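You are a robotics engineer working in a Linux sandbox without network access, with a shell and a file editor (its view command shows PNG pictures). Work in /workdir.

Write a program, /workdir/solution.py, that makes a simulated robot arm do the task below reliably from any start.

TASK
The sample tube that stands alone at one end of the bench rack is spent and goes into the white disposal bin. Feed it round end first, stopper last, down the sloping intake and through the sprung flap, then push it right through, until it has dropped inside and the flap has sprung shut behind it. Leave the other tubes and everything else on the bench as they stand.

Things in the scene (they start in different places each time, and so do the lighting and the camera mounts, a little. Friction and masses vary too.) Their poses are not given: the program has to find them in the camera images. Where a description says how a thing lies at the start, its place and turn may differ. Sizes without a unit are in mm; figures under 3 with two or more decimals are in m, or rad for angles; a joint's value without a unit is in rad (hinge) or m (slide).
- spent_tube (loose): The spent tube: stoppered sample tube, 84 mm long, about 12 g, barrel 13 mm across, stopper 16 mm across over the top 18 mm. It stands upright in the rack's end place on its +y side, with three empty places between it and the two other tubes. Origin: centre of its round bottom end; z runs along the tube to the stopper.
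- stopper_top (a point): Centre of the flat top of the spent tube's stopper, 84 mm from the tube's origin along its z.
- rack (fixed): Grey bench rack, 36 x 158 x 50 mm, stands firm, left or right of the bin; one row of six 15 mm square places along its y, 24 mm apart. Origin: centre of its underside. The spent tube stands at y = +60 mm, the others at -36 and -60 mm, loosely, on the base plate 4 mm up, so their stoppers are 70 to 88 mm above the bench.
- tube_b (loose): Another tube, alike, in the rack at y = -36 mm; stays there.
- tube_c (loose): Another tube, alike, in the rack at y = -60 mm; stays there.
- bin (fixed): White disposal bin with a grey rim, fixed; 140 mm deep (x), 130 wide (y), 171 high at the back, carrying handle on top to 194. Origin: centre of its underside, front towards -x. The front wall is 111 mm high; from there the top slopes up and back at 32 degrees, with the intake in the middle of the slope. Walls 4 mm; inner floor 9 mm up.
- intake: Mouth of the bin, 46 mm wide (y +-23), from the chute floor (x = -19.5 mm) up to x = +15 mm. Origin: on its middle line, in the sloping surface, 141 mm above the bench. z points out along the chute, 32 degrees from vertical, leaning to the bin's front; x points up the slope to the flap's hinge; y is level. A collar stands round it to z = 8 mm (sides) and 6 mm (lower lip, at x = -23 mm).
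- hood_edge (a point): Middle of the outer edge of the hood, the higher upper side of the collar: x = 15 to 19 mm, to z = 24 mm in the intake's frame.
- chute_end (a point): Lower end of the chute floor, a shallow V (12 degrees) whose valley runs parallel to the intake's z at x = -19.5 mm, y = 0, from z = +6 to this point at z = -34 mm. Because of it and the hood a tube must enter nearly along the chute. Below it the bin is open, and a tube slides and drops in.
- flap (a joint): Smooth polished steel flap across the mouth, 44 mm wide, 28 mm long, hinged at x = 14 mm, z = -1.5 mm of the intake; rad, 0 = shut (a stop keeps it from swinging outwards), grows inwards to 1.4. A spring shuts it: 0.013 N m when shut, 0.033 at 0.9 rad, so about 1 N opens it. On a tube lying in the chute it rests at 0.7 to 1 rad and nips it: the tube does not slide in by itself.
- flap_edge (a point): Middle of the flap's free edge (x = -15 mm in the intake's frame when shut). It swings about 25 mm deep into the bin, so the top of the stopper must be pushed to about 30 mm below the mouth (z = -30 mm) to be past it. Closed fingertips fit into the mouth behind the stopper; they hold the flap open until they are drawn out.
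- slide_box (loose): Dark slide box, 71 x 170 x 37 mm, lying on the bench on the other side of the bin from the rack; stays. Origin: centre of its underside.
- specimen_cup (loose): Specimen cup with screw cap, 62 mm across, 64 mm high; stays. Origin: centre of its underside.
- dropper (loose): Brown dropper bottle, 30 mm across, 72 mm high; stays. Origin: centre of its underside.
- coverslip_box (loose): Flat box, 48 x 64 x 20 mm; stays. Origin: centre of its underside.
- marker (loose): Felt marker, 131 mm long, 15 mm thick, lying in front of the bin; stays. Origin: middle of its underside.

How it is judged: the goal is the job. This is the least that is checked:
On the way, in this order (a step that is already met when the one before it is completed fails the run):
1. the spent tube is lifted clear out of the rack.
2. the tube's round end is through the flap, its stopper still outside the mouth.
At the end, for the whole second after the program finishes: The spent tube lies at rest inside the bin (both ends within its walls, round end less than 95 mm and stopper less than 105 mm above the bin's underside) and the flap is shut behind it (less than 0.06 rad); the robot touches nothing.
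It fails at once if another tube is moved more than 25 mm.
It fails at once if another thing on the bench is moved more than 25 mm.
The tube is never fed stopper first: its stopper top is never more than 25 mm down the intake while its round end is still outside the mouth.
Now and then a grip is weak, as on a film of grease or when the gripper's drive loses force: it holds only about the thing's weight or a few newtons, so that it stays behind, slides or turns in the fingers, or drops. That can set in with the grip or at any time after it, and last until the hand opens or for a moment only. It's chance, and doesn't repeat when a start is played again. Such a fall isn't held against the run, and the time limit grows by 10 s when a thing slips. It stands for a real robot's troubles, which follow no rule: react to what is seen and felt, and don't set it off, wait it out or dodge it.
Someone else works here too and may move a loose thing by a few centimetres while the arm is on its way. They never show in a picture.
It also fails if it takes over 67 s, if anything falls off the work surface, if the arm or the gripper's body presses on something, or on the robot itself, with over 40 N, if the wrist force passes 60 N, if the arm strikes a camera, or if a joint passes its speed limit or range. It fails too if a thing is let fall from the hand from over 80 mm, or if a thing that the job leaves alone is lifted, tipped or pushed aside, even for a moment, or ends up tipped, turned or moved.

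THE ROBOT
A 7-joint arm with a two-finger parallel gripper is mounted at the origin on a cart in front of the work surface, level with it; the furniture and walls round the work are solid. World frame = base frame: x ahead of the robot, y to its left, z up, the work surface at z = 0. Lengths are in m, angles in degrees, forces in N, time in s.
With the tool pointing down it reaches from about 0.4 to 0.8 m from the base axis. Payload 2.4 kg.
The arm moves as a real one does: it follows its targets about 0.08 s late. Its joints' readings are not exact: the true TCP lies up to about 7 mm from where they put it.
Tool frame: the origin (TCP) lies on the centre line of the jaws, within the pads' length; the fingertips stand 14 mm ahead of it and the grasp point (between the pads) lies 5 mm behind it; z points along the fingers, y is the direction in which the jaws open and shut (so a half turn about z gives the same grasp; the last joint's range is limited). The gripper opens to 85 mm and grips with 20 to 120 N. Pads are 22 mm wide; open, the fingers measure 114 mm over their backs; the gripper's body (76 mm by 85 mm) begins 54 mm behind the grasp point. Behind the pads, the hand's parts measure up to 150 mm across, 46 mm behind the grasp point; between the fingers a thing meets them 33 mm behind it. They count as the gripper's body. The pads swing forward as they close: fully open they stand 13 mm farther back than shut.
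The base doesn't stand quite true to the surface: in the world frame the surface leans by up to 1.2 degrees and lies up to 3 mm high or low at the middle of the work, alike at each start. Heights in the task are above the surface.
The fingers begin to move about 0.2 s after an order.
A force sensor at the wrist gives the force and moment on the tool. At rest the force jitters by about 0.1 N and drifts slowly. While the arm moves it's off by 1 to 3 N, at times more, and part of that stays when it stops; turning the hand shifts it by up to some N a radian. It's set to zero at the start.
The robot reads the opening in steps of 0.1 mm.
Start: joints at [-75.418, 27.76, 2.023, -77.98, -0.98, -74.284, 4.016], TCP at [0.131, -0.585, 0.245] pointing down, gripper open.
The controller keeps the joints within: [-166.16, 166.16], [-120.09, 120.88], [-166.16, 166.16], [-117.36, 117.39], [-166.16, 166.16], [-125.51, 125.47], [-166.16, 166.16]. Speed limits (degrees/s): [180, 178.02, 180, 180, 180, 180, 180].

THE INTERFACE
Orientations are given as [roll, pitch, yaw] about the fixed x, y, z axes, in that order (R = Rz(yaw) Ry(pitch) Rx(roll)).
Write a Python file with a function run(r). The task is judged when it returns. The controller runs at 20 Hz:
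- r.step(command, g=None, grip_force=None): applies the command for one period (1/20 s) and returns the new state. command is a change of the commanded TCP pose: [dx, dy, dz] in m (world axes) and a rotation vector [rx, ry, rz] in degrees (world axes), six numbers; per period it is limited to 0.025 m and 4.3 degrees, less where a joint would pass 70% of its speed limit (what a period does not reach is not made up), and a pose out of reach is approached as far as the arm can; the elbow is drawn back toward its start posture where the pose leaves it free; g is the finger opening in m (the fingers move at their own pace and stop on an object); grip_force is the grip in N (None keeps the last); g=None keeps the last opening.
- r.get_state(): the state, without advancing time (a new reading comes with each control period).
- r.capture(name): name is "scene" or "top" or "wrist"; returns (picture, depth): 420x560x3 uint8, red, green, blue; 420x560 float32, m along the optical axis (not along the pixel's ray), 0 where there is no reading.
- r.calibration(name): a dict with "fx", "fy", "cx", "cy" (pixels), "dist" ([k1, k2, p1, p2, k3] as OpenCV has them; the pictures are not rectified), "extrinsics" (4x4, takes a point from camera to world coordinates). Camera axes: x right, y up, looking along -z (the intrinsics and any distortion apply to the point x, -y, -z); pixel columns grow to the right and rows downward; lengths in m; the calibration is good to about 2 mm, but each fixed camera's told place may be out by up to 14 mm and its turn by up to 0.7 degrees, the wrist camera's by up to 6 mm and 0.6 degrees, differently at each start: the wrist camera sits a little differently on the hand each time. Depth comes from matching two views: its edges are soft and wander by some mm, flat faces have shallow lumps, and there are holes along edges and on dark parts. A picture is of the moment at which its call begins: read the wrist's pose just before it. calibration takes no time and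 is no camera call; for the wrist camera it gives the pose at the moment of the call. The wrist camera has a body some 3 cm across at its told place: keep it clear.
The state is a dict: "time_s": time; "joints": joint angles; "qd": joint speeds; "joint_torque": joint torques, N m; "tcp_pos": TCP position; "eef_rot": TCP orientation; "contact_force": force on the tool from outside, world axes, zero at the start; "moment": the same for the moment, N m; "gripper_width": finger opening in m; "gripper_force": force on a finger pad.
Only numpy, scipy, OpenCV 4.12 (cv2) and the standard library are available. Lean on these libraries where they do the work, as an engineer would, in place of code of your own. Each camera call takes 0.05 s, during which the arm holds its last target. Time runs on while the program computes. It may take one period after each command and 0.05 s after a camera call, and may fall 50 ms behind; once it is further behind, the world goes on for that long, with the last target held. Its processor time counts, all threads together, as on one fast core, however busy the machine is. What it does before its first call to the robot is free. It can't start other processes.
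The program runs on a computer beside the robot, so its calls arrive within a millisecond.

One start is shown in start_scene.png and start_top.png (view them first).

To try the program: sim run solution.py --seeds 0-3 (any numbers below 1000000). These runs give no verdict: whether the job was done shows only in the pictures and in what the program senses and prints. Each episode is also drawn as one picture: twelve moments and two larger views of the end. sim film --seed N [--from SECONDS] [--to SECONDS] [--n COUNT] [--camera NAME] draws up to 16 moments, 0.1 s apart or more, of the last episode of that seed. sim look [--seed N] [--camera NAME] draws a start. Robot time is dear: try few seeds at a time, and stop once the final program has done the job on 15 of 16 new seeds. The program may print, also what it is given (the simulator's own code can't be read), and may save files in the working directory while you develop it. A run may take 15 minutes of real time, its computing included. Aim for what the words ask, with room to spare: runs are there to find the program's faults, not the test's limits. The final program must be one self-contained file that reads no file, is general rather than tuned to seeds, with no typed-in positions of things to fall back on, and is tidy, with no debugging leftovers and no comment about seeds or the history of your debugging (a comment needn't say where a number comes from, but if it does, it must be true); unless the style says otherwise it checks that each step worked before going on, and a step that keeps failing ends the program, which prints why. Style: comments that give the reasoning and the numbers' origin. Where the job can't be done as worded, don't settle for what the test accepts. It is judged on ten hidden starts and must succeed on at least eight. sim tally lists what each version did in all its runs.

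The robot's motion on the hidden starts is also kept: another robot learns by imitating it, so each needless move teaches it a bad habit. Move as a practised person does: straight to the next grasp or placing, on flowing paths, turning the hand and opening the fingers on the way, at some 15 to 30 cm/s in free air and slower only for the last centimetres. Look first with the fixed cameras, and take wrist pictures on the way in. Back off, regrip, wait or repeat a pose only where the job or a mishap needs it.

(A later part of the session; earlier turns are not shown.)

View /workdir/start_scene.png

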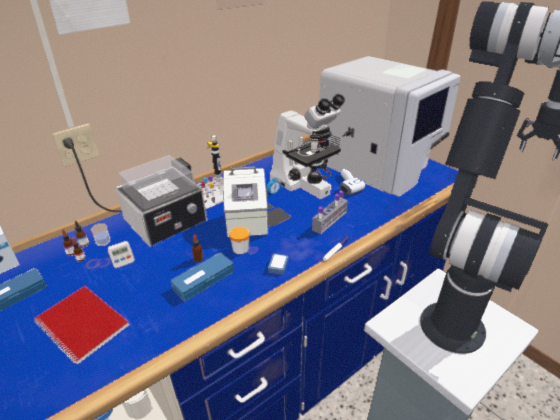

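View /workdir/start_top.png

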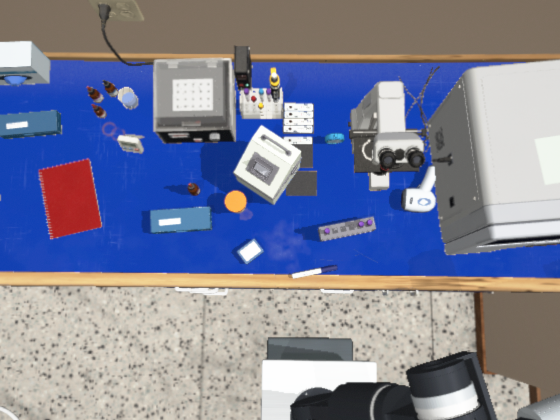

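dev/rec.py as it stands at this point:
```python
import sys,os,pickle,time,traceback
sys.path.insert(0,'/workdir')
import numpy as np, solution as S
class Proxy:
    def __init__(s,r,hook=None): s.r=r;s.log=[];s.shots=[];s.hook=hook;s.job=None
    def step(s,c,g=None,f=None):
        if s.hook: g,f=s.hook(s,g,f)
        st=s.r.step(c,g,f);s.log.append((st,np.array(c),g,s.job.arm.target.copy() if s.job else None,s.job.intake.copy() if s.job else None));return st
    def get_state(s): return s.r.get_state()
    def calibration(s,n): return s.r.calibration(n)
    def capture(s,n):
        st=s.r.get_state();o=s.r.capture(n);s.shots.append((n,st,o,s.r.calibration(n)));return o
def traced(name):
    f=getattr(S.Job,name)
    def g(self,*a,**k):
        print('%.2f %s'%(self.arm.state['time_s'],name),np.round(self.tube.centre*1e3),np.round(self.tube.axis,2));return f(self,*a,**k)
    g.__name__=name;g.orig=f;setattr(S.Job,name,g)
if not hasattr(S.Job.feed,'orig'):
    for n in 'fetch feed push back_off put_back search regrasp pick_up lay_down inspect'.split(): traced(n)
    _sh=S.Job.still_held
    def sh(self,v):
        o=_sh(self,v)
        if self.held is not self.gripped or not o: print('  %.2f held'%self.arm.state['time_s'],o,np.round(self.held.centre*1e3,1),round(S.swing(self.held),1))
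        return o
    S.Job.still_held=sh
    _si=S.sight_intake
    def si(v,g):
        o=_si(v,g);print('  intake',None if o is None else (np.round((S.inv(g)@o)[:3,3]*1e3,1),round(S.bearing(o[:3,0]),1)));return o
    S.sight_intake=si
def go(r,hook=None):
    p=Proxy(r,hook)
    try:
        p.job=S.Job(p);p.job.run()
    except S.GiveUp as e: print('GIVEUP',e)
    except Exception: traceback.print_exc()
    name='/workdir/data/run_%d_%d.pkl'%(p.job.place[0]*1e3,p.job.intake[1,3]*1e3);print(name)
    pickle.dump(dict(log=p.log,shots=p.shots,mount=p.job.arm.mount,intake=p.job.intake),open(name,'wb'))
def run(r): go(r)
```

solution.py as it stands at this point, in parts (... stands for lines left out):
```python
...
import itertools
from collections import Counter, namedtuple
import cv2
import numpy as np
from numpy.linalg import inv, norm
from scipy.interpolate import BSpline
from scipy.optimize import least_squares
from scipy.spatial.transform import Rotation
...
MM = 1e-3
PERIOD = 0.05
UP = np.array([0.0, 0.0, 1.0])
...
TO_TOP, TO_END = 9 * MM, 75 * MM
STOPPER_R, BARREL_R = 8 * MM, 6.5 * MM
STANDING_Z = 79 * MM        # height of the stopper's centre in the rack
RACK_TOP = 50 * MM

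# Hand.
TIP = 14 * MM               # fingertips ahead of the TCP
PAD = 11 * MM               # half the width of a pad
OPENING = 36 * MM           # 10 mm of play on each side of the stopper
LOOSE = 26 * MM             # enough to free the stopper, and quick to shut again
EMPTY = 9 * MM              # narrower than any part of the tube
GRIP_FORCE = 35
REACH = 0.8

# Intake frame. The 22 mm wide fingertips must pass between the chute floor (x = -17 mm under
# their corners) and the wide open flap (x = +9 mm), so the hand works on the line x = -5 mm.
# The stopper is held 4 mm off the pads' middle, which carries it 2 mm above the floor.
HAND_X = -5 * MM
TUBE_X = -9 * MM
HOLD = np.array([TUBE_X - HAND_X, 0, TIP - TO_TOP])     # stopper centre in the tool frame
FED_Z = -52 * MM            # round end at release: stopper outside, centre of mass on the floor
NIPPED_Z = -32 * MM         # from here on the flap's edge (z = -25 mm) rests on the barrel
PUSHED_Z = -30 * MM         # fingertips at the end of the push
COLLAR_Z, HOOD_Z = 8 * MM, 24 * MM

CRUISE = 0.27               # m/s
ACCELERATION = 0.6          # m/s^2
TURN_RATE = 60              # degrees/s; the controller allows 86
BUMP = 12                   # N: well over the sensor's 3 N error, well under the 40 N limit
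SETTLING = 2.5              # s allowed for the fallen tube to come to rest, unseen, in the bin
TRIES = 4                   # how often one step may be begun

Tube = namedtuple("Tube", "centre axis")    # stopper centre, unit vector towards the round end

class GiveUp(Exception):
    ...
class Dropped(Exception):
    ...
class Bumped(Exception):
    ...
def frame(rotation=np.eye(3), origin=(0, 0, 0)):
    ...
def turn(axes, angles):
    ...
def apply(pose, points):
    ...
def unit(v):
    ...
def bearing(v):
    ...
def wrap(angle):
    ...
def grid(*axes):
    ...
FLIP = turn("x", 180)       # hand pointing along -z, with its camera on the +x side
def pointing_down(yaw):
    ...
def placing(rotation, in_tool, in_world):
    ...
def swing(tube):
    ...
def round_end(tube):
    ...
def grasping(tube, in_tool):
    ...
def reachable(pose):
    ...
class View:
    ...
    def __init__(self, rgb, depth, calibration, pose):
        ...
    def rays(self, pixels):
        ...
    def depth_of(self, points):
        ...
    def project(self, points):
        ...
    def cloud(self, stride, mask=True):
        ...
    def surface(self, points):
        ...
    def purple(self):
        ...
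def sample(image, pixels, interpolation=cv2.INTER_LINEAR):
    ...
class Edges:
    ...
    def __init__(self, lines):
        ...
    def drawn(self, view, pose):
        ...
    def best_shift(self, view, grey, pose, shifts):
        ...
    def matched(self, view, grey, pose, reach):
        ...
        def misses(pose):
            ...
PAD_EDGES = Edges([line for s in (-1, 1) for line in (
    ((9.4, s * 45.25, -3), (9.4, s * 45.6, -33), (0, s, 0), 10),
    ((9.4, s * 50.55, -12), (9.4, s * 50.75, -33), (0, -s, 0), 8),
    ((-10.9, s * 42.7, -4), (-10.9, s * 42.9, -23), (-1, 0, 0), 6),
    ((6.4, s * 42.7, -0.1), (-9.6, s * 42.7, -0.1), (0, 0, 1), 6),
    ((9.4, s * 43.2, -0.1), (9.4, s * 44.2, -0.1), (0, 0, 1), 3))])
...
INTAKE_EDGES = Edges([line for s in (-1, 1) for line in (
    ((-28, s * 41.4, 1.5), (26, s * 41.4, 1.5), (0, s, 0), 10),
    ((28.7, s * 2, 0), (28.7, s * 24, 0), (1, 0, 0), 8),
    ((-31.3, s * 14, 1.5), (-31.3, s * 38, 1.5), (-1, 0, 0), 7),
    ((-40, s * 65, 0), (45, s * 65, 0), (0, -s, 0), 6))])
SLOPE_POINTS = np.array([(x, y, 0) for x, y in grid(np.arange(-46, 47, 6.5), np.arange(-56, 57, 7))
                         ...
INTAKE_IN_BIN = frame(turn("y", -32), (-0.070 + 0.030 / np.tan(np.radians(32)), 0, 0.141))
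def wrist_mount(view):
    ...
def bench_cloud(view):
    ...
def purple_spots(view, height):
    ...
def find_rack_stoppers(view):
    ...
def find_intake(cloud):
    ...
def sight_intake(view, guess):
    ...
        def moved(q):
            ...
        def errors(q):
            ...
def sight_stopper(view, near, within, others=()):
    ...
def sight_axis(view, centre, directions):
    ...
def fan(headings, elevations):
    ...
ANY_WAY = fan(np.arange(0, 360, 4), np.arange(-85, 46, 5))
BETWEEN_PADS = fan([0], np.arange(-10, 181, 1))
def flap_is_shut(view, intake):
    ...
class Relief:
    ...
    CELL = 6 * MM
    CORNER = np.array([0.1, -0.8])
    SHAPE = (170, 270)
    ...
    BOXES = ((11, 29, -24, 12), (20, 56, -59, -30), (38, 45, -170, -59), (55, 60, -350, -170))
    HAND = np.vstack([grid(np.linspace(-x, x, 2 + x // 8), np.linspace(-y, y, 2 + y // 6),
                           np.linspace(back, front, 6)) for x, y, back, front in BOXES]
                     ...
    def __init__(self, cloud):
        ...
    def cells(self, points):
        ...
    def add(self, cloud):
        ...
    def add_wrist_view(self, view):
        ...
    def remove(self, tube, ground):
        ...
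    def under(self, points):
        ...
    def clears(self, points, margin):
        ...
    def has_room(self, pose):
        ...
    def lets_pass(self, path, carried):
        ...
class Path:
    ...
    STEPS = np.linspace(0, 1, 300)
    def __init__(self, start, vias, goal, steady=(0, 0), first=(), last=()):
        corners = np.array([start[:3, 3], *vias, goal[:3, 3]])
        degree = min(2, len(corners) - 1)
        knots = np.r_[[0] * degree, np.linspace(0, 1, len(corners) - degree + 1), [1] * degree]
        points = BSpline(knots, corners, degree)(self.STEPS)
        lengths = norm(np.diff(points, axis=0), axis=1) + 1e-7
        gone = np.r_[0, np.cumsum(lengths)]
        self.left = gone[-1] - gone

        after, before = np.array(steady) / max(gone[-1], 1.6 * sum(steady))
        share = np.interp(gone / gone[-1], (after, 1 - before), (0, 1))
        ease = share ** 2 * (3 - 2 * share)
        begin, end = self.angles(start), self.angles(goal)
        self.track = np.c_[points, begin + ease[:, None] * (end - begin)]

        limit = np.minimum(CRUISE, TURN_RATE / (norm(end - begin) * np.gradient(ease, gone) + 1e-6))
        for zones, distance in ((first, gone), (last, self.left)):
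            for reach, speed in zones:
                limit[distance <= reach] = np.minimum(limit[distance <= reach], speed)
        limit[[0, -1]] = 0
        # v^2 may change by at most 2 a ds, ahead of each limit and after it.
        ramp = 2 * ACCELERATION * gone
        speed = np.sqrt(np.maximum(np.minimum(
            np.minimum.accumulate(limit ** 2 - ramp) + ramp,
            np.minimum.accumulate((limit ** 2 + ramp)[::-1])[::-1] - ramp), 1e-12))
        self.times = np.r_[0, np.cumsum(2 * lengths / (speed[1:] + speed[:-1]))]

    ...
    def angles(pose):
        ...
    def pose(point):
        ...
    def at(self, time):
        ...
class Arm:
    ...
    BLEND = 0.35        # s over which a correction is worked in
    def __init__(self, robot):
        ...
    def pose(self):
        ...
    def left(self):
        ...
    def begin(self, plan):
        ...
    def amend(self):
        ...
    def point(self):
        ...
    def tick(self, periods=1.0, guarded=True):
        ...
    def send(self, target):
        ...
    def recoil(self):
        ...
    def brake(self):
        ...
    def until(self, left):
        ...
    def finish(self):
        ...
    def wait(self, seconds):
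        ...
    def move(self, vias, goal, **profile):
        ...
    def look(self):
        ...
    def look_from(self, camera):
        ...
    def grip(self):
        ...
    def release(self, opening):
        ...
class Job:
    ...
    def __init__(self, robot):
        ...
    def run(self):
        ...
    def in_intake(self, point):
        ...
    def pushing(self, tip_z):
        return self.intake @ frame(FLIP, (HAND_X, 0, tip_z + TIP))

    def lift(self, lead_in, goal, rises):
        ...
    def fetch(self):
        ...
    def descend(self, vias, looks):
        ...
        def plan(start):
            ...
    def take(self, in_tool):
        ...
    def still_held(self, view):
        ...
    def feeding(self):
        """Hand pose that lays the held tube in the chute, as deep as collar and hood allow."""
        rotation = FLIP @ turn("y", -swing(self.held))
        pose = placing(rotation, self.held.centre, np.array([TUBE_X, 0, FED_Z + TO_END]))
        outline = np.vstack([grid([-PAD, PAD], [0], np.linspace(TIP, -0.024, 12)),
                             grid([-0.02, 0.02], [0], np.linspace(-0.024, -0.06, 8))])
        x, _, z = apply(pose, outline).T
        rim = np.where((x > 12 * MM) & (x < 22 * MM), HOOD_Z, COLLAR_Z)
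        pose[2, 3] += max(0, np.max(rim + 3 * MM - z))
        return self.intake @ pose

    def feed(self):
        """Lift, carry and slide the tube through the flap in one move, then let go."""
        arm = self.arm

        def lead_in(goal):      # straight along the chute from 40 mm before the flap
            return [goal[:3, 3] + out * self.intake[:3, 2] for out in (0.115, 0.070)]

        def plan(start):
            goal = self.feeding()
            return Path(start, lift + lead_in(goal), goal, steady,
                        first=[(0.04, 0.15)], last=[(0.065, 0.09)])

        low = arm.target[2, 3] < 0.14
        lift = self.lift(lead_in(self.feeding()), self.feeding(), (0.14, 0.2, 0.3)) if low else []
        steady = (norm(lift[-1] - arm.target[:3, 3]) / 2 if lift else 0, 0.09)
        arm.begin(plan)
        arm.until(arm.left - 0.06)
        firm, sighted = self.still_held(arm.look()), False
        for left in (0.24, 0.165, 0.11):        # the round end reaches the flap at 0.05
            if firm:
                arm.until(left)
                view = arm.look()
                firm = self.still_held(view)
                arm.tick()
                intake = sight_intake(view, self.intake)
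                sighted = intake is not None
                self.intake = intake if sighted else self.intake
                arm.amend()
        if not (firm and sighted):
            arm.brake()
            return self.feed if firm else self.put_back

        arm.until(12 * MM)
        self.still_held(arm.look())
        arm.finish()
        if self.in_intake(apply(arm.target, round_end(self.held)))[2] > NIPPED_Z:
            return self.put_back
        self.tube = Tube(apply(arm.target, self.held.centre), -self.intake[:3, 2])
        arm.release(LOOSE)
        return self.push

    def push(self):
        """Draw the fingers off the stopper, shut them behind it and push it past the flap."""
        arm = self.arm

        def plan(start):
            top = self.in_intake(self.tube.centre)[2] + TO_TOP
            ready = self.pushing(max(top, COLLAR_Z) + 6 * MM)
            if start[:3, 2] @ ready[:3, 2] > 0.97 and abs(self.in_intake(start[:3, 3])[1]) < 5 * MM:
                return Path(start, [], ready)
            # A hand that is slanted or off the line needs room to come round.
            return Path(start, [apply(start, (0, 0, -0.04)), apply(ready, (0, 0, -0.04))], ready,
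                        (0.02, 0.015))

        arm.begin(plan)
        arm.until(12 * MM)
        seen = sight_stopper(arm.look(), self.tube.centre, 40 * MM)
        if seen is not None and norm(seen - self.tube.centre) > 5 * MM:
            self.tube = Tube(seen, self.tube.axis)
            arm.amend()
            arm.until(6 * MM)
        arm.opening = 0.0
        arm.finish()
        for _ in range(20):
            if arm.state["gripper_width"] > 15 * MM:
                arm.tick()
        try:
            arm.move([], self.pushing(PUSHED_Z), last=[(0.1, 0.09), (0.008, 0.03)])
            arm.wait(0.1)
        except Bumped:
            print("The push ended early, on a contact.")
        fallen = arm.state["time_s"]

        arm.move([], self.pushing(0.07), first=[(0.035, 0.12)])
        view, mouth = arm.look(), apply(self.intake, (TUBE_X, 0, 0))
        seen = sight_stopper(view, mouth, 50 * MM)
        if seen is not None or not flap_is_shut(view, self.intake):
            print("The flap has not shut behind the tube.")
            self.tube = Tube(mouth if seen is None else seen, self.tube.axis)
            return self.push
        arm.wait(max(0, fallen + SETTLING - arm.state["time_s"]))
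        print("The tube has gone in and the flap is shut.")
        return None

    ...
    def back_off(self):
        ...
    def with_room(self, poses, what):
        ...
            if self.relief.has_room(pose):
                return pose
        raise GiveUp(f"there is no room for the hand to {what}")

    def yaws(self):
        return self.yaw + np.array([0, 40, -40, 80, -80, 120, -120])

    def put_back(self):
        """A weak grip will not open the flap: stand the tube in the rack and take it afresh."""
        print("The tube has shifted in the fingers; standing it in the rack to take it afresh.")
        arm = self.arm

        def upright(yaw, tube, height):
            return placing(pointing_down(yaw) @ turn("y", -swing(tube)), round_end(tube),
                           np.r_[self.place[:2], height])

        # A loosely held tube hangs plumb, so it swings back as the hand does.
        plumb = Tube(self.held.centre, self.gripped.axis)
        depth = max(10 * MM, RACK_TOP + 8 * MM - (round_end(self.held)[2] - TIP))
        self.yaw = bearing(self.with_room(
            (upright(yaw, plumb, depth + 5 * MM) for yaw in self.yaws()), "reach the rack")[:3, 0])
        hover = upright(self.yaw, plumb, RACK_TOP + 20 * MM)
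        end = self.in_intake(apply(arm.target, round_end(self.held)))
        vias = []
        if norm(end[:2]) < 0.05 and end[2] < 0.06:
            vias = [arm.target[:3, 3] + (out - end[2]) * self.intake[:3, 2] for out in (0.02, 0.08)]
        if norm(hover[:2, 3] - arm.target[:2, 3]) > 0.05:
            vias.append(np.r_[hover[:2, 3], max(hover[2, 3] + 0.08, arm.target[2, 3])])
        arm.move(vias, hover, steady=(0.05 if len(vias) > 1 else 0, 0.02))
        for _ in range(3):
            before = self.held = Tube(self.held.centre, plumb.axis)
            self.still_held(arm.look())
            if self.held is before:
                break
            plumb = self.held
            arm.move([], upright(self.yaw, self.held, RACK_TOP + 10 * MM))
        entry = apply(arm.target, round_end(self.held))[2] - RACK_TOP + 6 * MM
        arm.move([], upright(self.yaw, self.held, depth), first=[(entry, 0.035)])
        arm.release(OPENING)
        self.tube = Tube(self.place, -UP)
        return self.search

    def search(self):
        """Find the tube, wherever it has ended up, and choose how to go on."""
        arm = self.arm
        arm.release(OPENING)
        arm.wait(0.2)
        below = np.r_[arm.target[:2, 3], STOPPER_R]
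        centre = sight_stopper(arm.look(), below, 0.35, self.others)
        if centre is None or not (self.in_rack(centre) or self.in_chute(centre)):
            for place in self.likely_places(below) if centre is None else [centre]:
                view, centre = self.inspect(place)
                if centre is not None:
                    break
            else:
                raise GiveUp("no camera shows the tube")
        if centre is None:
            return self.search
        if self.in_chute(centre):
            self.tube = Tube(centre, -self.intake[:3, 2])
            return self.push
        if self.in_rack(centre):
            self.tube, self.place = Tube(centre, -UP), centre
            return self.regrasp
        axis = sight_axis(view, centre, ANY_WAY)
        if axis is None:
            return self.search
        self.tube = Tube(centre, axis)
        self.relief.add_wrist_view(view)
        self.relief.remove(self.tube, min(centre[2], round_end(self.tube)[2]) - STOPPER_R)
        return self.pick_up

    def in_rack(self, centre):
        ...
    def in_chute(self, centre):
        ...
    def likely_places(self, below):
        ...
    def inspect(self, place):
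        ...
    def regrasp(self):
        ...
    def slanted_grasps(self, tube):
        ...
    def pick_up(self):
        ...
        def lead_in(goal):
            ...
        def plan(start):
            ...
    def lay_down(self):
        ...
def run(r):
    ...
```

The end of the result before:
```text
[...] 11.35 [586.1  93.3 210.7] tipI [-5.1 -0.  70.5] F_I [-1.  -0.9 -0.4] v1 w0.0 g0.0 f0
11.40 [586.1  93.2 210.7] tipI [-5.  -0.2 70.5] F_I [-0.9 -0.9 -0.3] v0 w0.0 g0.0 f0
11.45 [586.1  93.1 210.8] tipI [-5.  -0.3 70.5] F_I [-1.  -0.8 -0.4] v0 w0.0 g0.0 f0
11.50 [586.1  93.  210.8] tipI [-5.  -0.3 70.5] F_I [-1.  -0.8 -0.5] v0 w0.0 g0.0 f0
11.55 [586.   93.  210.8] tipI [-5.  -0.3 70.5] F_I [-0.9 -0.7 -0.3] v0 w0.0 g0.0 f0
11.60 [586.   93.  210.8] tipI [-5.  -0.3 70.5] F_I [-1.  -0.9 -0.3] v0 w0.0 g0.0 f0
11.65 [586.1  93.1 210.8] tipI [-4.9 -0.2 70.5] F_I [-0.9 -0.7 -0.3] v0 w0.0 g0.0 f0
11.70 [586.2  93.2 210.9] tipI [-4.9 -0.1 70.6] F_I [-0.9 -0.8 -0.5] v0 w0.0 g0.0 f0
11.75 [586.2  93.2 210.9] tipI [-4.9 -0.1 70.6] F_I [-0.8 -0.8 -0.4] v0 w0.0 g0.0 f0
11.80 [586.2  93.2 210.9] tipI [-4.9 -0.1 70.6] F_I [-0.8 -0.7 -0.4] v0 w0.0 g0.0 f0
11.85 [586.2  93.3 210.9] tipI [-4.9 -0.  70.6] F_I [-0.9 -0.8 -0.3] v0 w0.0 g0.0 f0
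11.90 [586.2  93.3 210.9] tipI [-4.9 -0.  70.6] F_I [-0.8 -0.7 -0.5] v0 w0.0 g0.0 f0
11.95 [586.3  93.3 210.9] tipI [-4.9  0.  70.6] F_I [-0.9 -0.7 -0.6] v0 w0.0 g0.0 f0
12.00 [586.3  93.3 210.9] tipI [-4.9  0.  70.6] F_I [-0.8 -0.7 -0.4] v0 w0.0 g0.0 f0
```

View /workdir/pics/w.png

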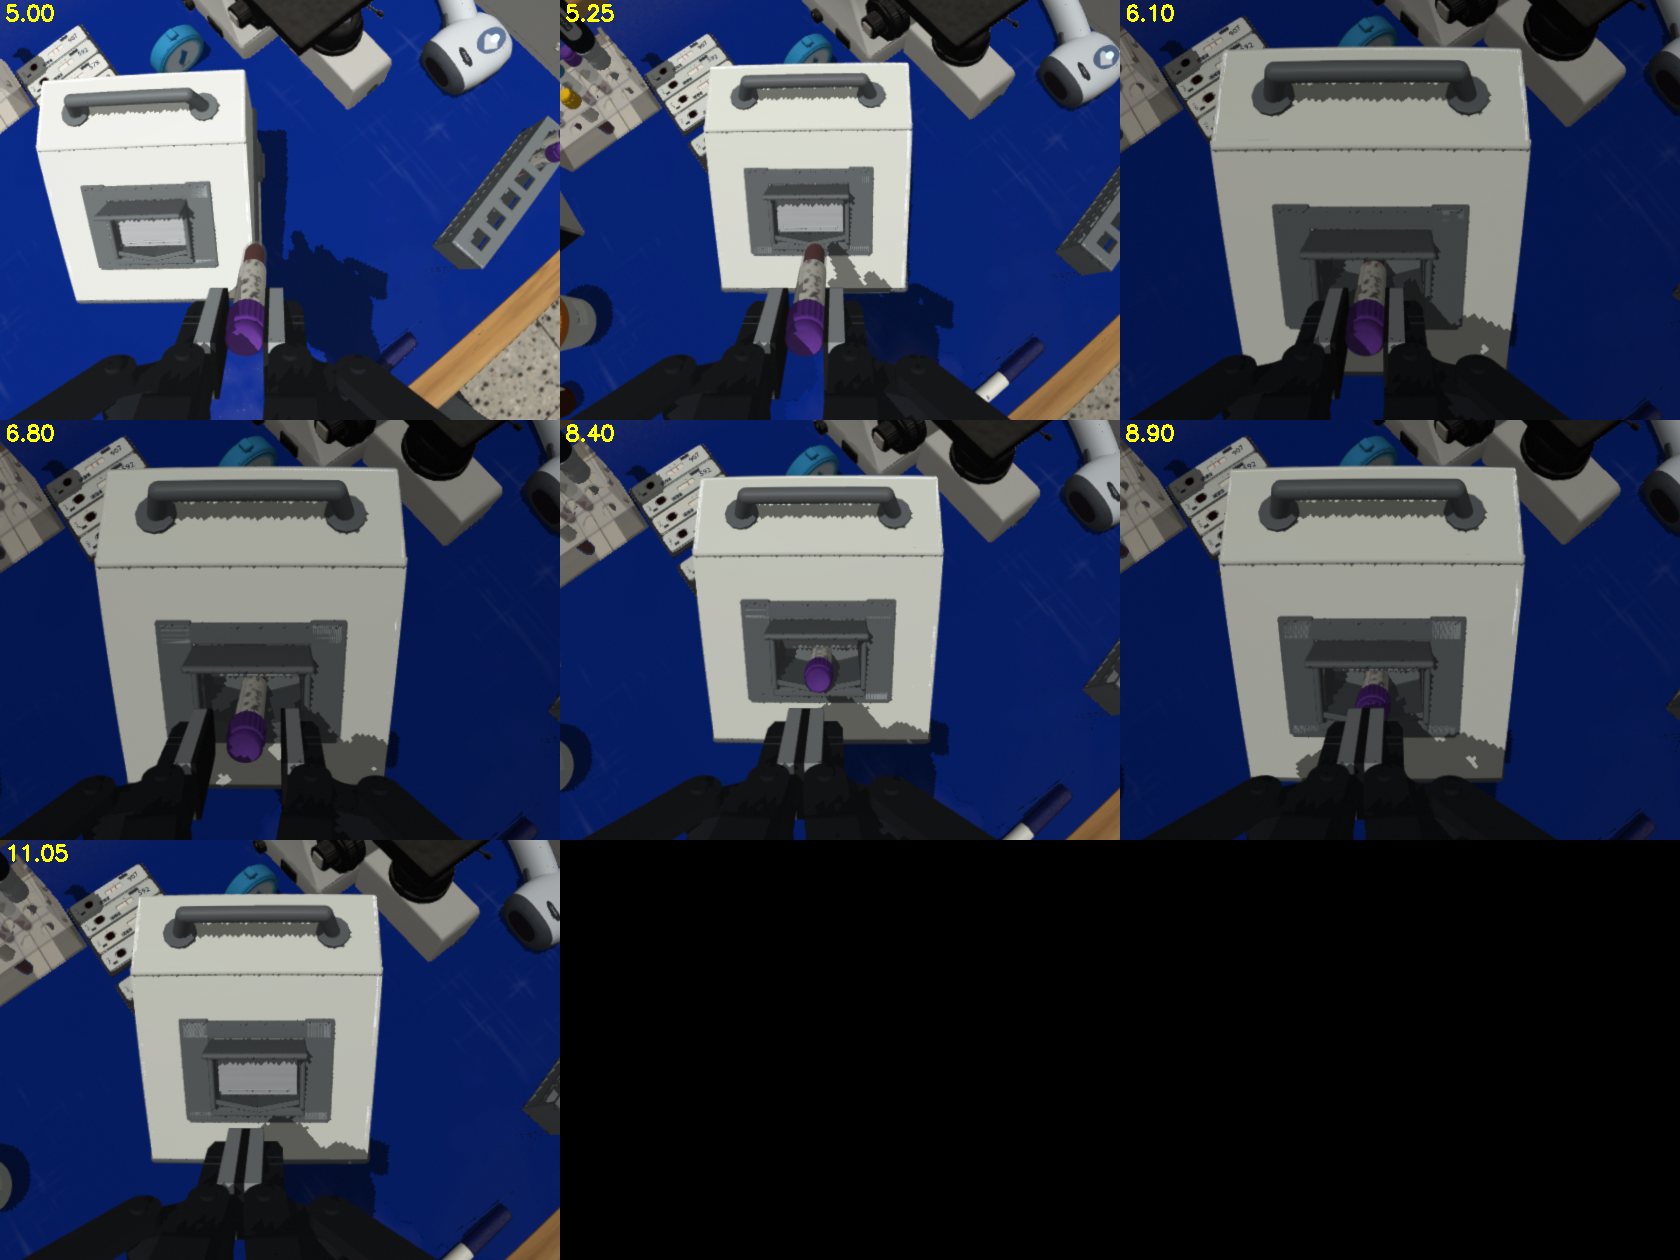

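```bash
cd /workdir; cat > dev/ed.py <<'E'
s=open('/workdir/solution.py').read()
def rep(a,b):
    global s
    assert s.count(a)==1,(s.count(a),a);s=s.replace(a,b)
def between(a,b,new):
    global s
    i=s.index(a);j=s.index(b,i);s=s[:i]+new+s[j:]
def save(): open('/workdir/solution.py','w').write(s)
E
cat > dev/edit2.py <<'E'
from ed import *
between('# Intake frame. The 22','CRUISE =','''# Intake frame. The 22 mm wide fingertips must pass between the chute floor (x = -17 mm under
# their corners) and the wide open flap (x = +9 mm), so they push along x = -5 mm.
PUSH_X, PUSHED_Z = -5 * MM, -30 * MM
LIP_Z, COLLAR_Z, HOOD_Z = 6 * MM, 8 * MM, 24 * MM
# The stopper's shoulder stands 1.5 mm proud of the barrel and catches on the lip if it slides
# along the floor. So it is carried in 2 mm above the floor, and let go 4 mm beyond the lip.
TUBE_X = -9 * MM
FED_Z = LIP_Z - 4 * MM + TO_TOP         # stopper centre at release
NIPPED_Z = -32 * MM     # with the round end this deep the flap's edge rests on the barrel
# Stopper centre in the tool frame. Held by its top 13 mm and 6 mm off the pads' middle, it
# gets that far with the pads' corners still clear of the lip.
HOLD = np.array([-6 * MM, 0, TIP - 4 * MM])

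''')
rep('LOOSE = 26 * MM             # enough to free the stopper, and quick to shut again','LOOSE = 23 * MM             # frees the stopper; the fingertips still fit in the mouth')
rep('(HAND_X, 0, tip_z + TIP)','(PUSH_X, 0, tip_z + TIP)')
rep('np.array([TUBE_X, 0, FED_Z + TO_END])','np.array([TUBE_X, 0, FED_Z])')
rep('''        rim = np.where((x > 12 * MM) & (x < 22 * MM), HOOD_Z, COLLAR_Z)
        pose[2, 3] += max(0, np.max(rim + 3 * MM - z))
''','''        # Lowest allowed z over the lip, the open mouth, the hood and the slope above it.
        lowest = np.array([LIP_Z + 2 * MM, COLLAR_Z - 3 * MM, HOOD_Z + 3 * MM, COLLAR_Z])
        pose[2, 3] += max(0, np.max(lowest[np.digitize(x / MM, (-15, 12, 22))] - z))
''')
rep('''        def lead_in(goal):      # straight along the chute from 40 mm before the flap
            return [goal[:3, 3] + out * self.intake[:3, 2] for out in (0.115, 0.070)]''','''        def lead_in(goal):      # straight along the chute from 40 mm before the flap
            return [goal[:3, 3] + out * self.intake[:3, 2] for out in (0.135, 0.070)]''')
rep("first=[(0.04, 0.15)], last=[(0.065, 0.09)])","first=[(0.04, 0.15)], last=[(0.075, 0.10), (0.005, 0.04)])")
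rep("if lift else 0, 0.09)","if lift else 0, 0.10)")
rep("for left in (0.24, 0.165, 0.11):        # the round end reaches the flap at 0.05","for left in (0.25, 0.175, 0.115):       # the round end reaches the flap at 0.063")
between('''        arm.until(12 * MM)
        self.still_held(arm.look())''','        arm.opening = 0.0\n        arm.finish()','''        return self.let_go()

    def let_go(self):
        """End the feeding stroke and release the tube, provided that the flap has nipped it."""
        arm = self.arm
        arm.until(10 * MM)
        self.still_held(arm.look())
        arm.until(2 * MM)
        goal = Path.pose(arm.path.track[-1])
        self.tube = Tube(apply(goal, self.held.centre), goal[:3, :3] @ self.held.axis)
        if self.in_intake(round_end(self.tube))[2] > NIPPED_Z:
            arm.finish()
            return self.put_back
        arm.release(LOOSE)
        return self.from_chute()

    def from_chute(self):
        shoulder = self.in_intake(self.tube.centre)[2] - TO_TOP
        return self.push if shoulder < LIP_Z - 1 * MM else self.feed_on

    def round_to(self, start, goal, **profile):
        """Path between poses at the mouth; a hand that is slanted or off line backs out first."""
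        if start[:3, 2] @ goal[:3, 2] > 0.97 and norm(apply(inv(goal), start[:3, 3])[:2]) < 8 * MM:
            return Path(start, [], goal, **profile)
        vias = [apply(start, (0, 0, -0.04)), apply(goal, (0, 0, -0.07)), apply(goal, (0, 0, -0.02))]
        return Path(start, vias, goal, (0.02, 0.035), **profile)

    def push(self):
        """Draw the fingers off the stopper, shut them behind it and push it past the flap."""
        arm = self.arm
        top = self.in_intake(self.tube.centre)[2] + TO_TOP
        arm.begin(lambda start: self.round_to(start, self.pushing(max(top, COLLAR_Z) + 6 * MM)))
        arm.until(9 * MM)
        seen = sight_stopper(arm.look(), self.tube.centre, 40 * MM)
        if seen is not None and self.in_intake(seen)[2] + TO_TOP > top + 3.5 * MM:
            self.tube = Tube(seen, self.tube.axis)
            arm.finish()
            return self.from_chute()
''')
rep('''            self.tube = Tube(mouth if seen is None else seen, self.tube.axis)
            return self.push
''','''            self.tube = Tube(mouth if seen is None else seen, self.tube.axis)
            return self.from_chute()
''')
rep('''            self.tube = Tube(centre, -self.intake[:3, 2])
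            return self.push
''','''            self.tube = Tube(centre, -self.intake[:3, 2])
            return self.from_chute()
''')
rep('''    def put_back(self):''','''    def feed_on(self):
        """The flap holds the tube but its shoulder is short of the lip: regrip and lift it in."""
        arm = self.arm

        def plan(start):
            # The stopper has sunk to the floor; the pads go no lower, to stay off the lip.
            _, y, z = self.in_intake(self.tube.centre)
            stopper = np.array([TUBE_X - 2.5 * MM, y, max(z, FED_Z + 5 * MM)])
            return self.round_to(start, self.intake @ placing(FLIP, HOLD, stopper),
                                 last=[(0.02, 0.06)])

        arm.opening = 29 * MM
        arm.begin(plan)
        arm.until(0.03)
        seen = sight_stopper(arm.look(), self.tube.centre, 25 * MM)
        if seen is None:
            arm.brake()
            return self.search
        self.tube = Tube(seen, self.tube.axis)
        arm.amend()
        arm.finish()
        self.take(Tube(HOLD, UP))
        raised = arm.target[:3, 3] + 2.5 * MM * self.intake[:3, 0]
        arm.begin(lambda start: Path(start, [raised], self.feeding(), last=[(0.1, 0.05)]))
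        return self.let_go()

    def put_back(self):''')
rep('''        for zones, distance in''','''        bend = norm(np.gradient(np.gradient(points, gone, axis=0), gone, axis=0), axis=1)
        limit = np.minimum(limit, np.sqrt(SIDEWAYS / (bend + 1e-6)))
        for zones, distance in''')
rep('ACCELERATION = 0.6          # m/s^2\n','ACCELERATION = 0.6          # m/s^2 along a path\nSIDEWAYS = 1.0              # m/s^2 in its bends\n')
save()
E
cd dev; python3 edit2.py; cd ..; sed -i "s/fetch feed push/fetch feed feed_on push/" dev/rec.py
cat > dev/t3.py <<'E'
import sys;sys.path.insert(0,'/workdir')
from solution import *
import pickle
np.set_printoptions(precision=1,suppress=True,linewidth=190)
tcp=lambda s:frame(turn('xyz',s['eef_rot']),s['tcp_pos'])
for f in sys.argv[1:]:
    d=pickle.load(open(f,'rb'));I=d['intake'];print(f)
    for n,s,(rgb,dep),cal in d['shots']:
        if n=='wrist':
            v=View(rgb,dep,cal,tcp(s)@d['mount']);o=sight_intake(v,I)
            if o is not None:
                D=inv(I)@o;c=sight_stopper(v,apply(I,(0,0,.02)),.04)
                print('%.2f'%s['time_s'],D[:3,3]*1e3,Rotation.from_matrix(D[:3,:3]).as_rotvec(degrees=True),None if c is None else apply(inv(o),c)*1e3)
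E
python3 dev/t3.py data/run_466_64.pkl; sim run dev/rec.py --seeds 1-4
```

```text
data/run_466_64.pkl
4.75 [0.1 0.3 1.6] [-0.  -0.2  0. ] None
5.00 [-0.1  0.2  0.6] [-0.1 -0.1  0. ] None
5.25 [ 0.  -0.   0.1] [-0.  -0.2 -0. ] None
6.10 [ 0.8 -0.7 -0.3] [-0.1 -0.3  0. ] [-8.2  0.5 33.2]
6.80 [ 0.7 -0.6 -0.3] [-0.1 -0.3  0. ] [-13.1   1.4  23.6]
8.40 [ 0.4 -0.2 -0.1] [-0.  -0.1  0. ] [-11.4  -0.1   6.7]
8.90 [ 0.5 -0.5 -0.3] [-0.1 -0.1  0. ] [-9.  -0.7  4.1]
11.05 [ 0.1 -0.2 -0.1] [-0.1 -0.2  0.1] None
seed 1: ran (12.55 s)
  peaks (forces smoothed over 0.04 s; joint_speed as a share of its limit): {'wrist_N': 2.57, 'joint_speed': 0.59}
  printed:
    0.00 fetch [ 481. -133.   79.] [-0. -0. -1.]
    3.70 feed [ 493. -148.   81.] [-0. -0. -1.]
      intake (array([  9.2, -12.8,  -5.5]), np.float64(-9.4))
      intake (array([-0.1, -0.4, -1. ]), np.float64(-9.2))
      intake (array([ 0.3, -0.6, -0. ]), np.float64(-9.2))
    7.05 push [612. 147. 145.] [ 0.52 -0.09 -0.85]
    The tube has gone in and the flap is shut.
    /workdir/data/run_492_144.pkl
seed 2: ran (12.3 s)
  peaks (forces smoothed over 0.04 s; joint_speed as a share of its limit): {'wrist_N': 2.39, 'joint_speed': 0.57}
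  printed:
    0.00 fetch [ 467. -121.   79.] [-0. -0. -1.]
    3.60 feed [ 457. -122.   80.] [-0. -0. -1.]
      intake (array([-6.7, -5.3,  3.8]), np.float64(-34.2))
      intake (array([-0.2, -0.8, -0.1]), np.float64(-34.2))
      intake (array([ 0. , -0.6,  0.1]), np.float64(-34.3))
      6.45 held True [-4.4 -0.   8.8] -2.9
    6.80 push [566. 103. 147.] [ 0.39 -0.28 -0.87]
    The tube has gone in and the flap is shut.
    /workdir/data/run_456_95.pkl
seed 3: ran (17.0 s)
  peaks (forces smoothed over 0.04 s; joint_speed as a share of its limit): {'wrist_N': 31.3, 'joint_speed': 0.66}
  printed:
    0.00 fetch [462. -77.  79.] [-0. -0. -1.]
    3.75 feed [463. -58.  81.] [-0. -0. -1.]
      intake (array([-4.1, 15.9,  6. ]), np.float64(-19.8))
      intake (array([-0.4, -0.6, -0.7]), np.float64(-19.9))
      intake (array([-0.2,  0.1, -0.6]), np.float64(-19.9))
    The hand met something in the step 'feed'.
    6.80 back_off [539. 174. 147.] [ 0.49 -0.18 -0.85]
    7.45 search [539. 174. 147.] [ 0.49 -0.18 -0.85]
    7.95 push [535. 160. 148.] [ 0.49 -0.18 -0.85]
    The flap has not shut behind the tube.
    11.55 push [552. 164. 120.] [ 0.49 -0.18 -0.85]
    The tube has gone in and the flap is shut.
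    /workdir/data/run_463_169.pkl
seed 4: ran (12.65 s)
  peaks (forces smoothed over 0.04 s; joint_speed as a share of its limit): {'wrist_N': 2.6, 'joint_speed': 0.49}
  printed:
    0.00 fetch [460. -26.  79.] [-0. -0. -1.]
    3.90 feed [474. -28.  81.] [-0. -0. -1.]
      intake (array([ 2.2,  9.9, -0.3]), np.float64(-34.0))
      intake (array([ 0. , -0.1, -0.6]), np.float64(-33.9))
      intake (array([ 0.3,  0.1, -0.3]), np.float64(-33.9))
    7.15 push [595. 221. 146.] [ 0.43 -0.31 -0.85]
    The tube has gone in and the flap is shut.
    /workdir/data/run_474_213.pkl
seed 1 drawn, picture: /workdir/pics/film_17_1.png
seed 2 drawn, picture: /workdir/pics/film_17_2.png
seed 3 drawn, picture: /workdir/pics/film_17_3.png
seed 4 drawn, picture: /workdir/pics/film_17_4.png
4 run
```

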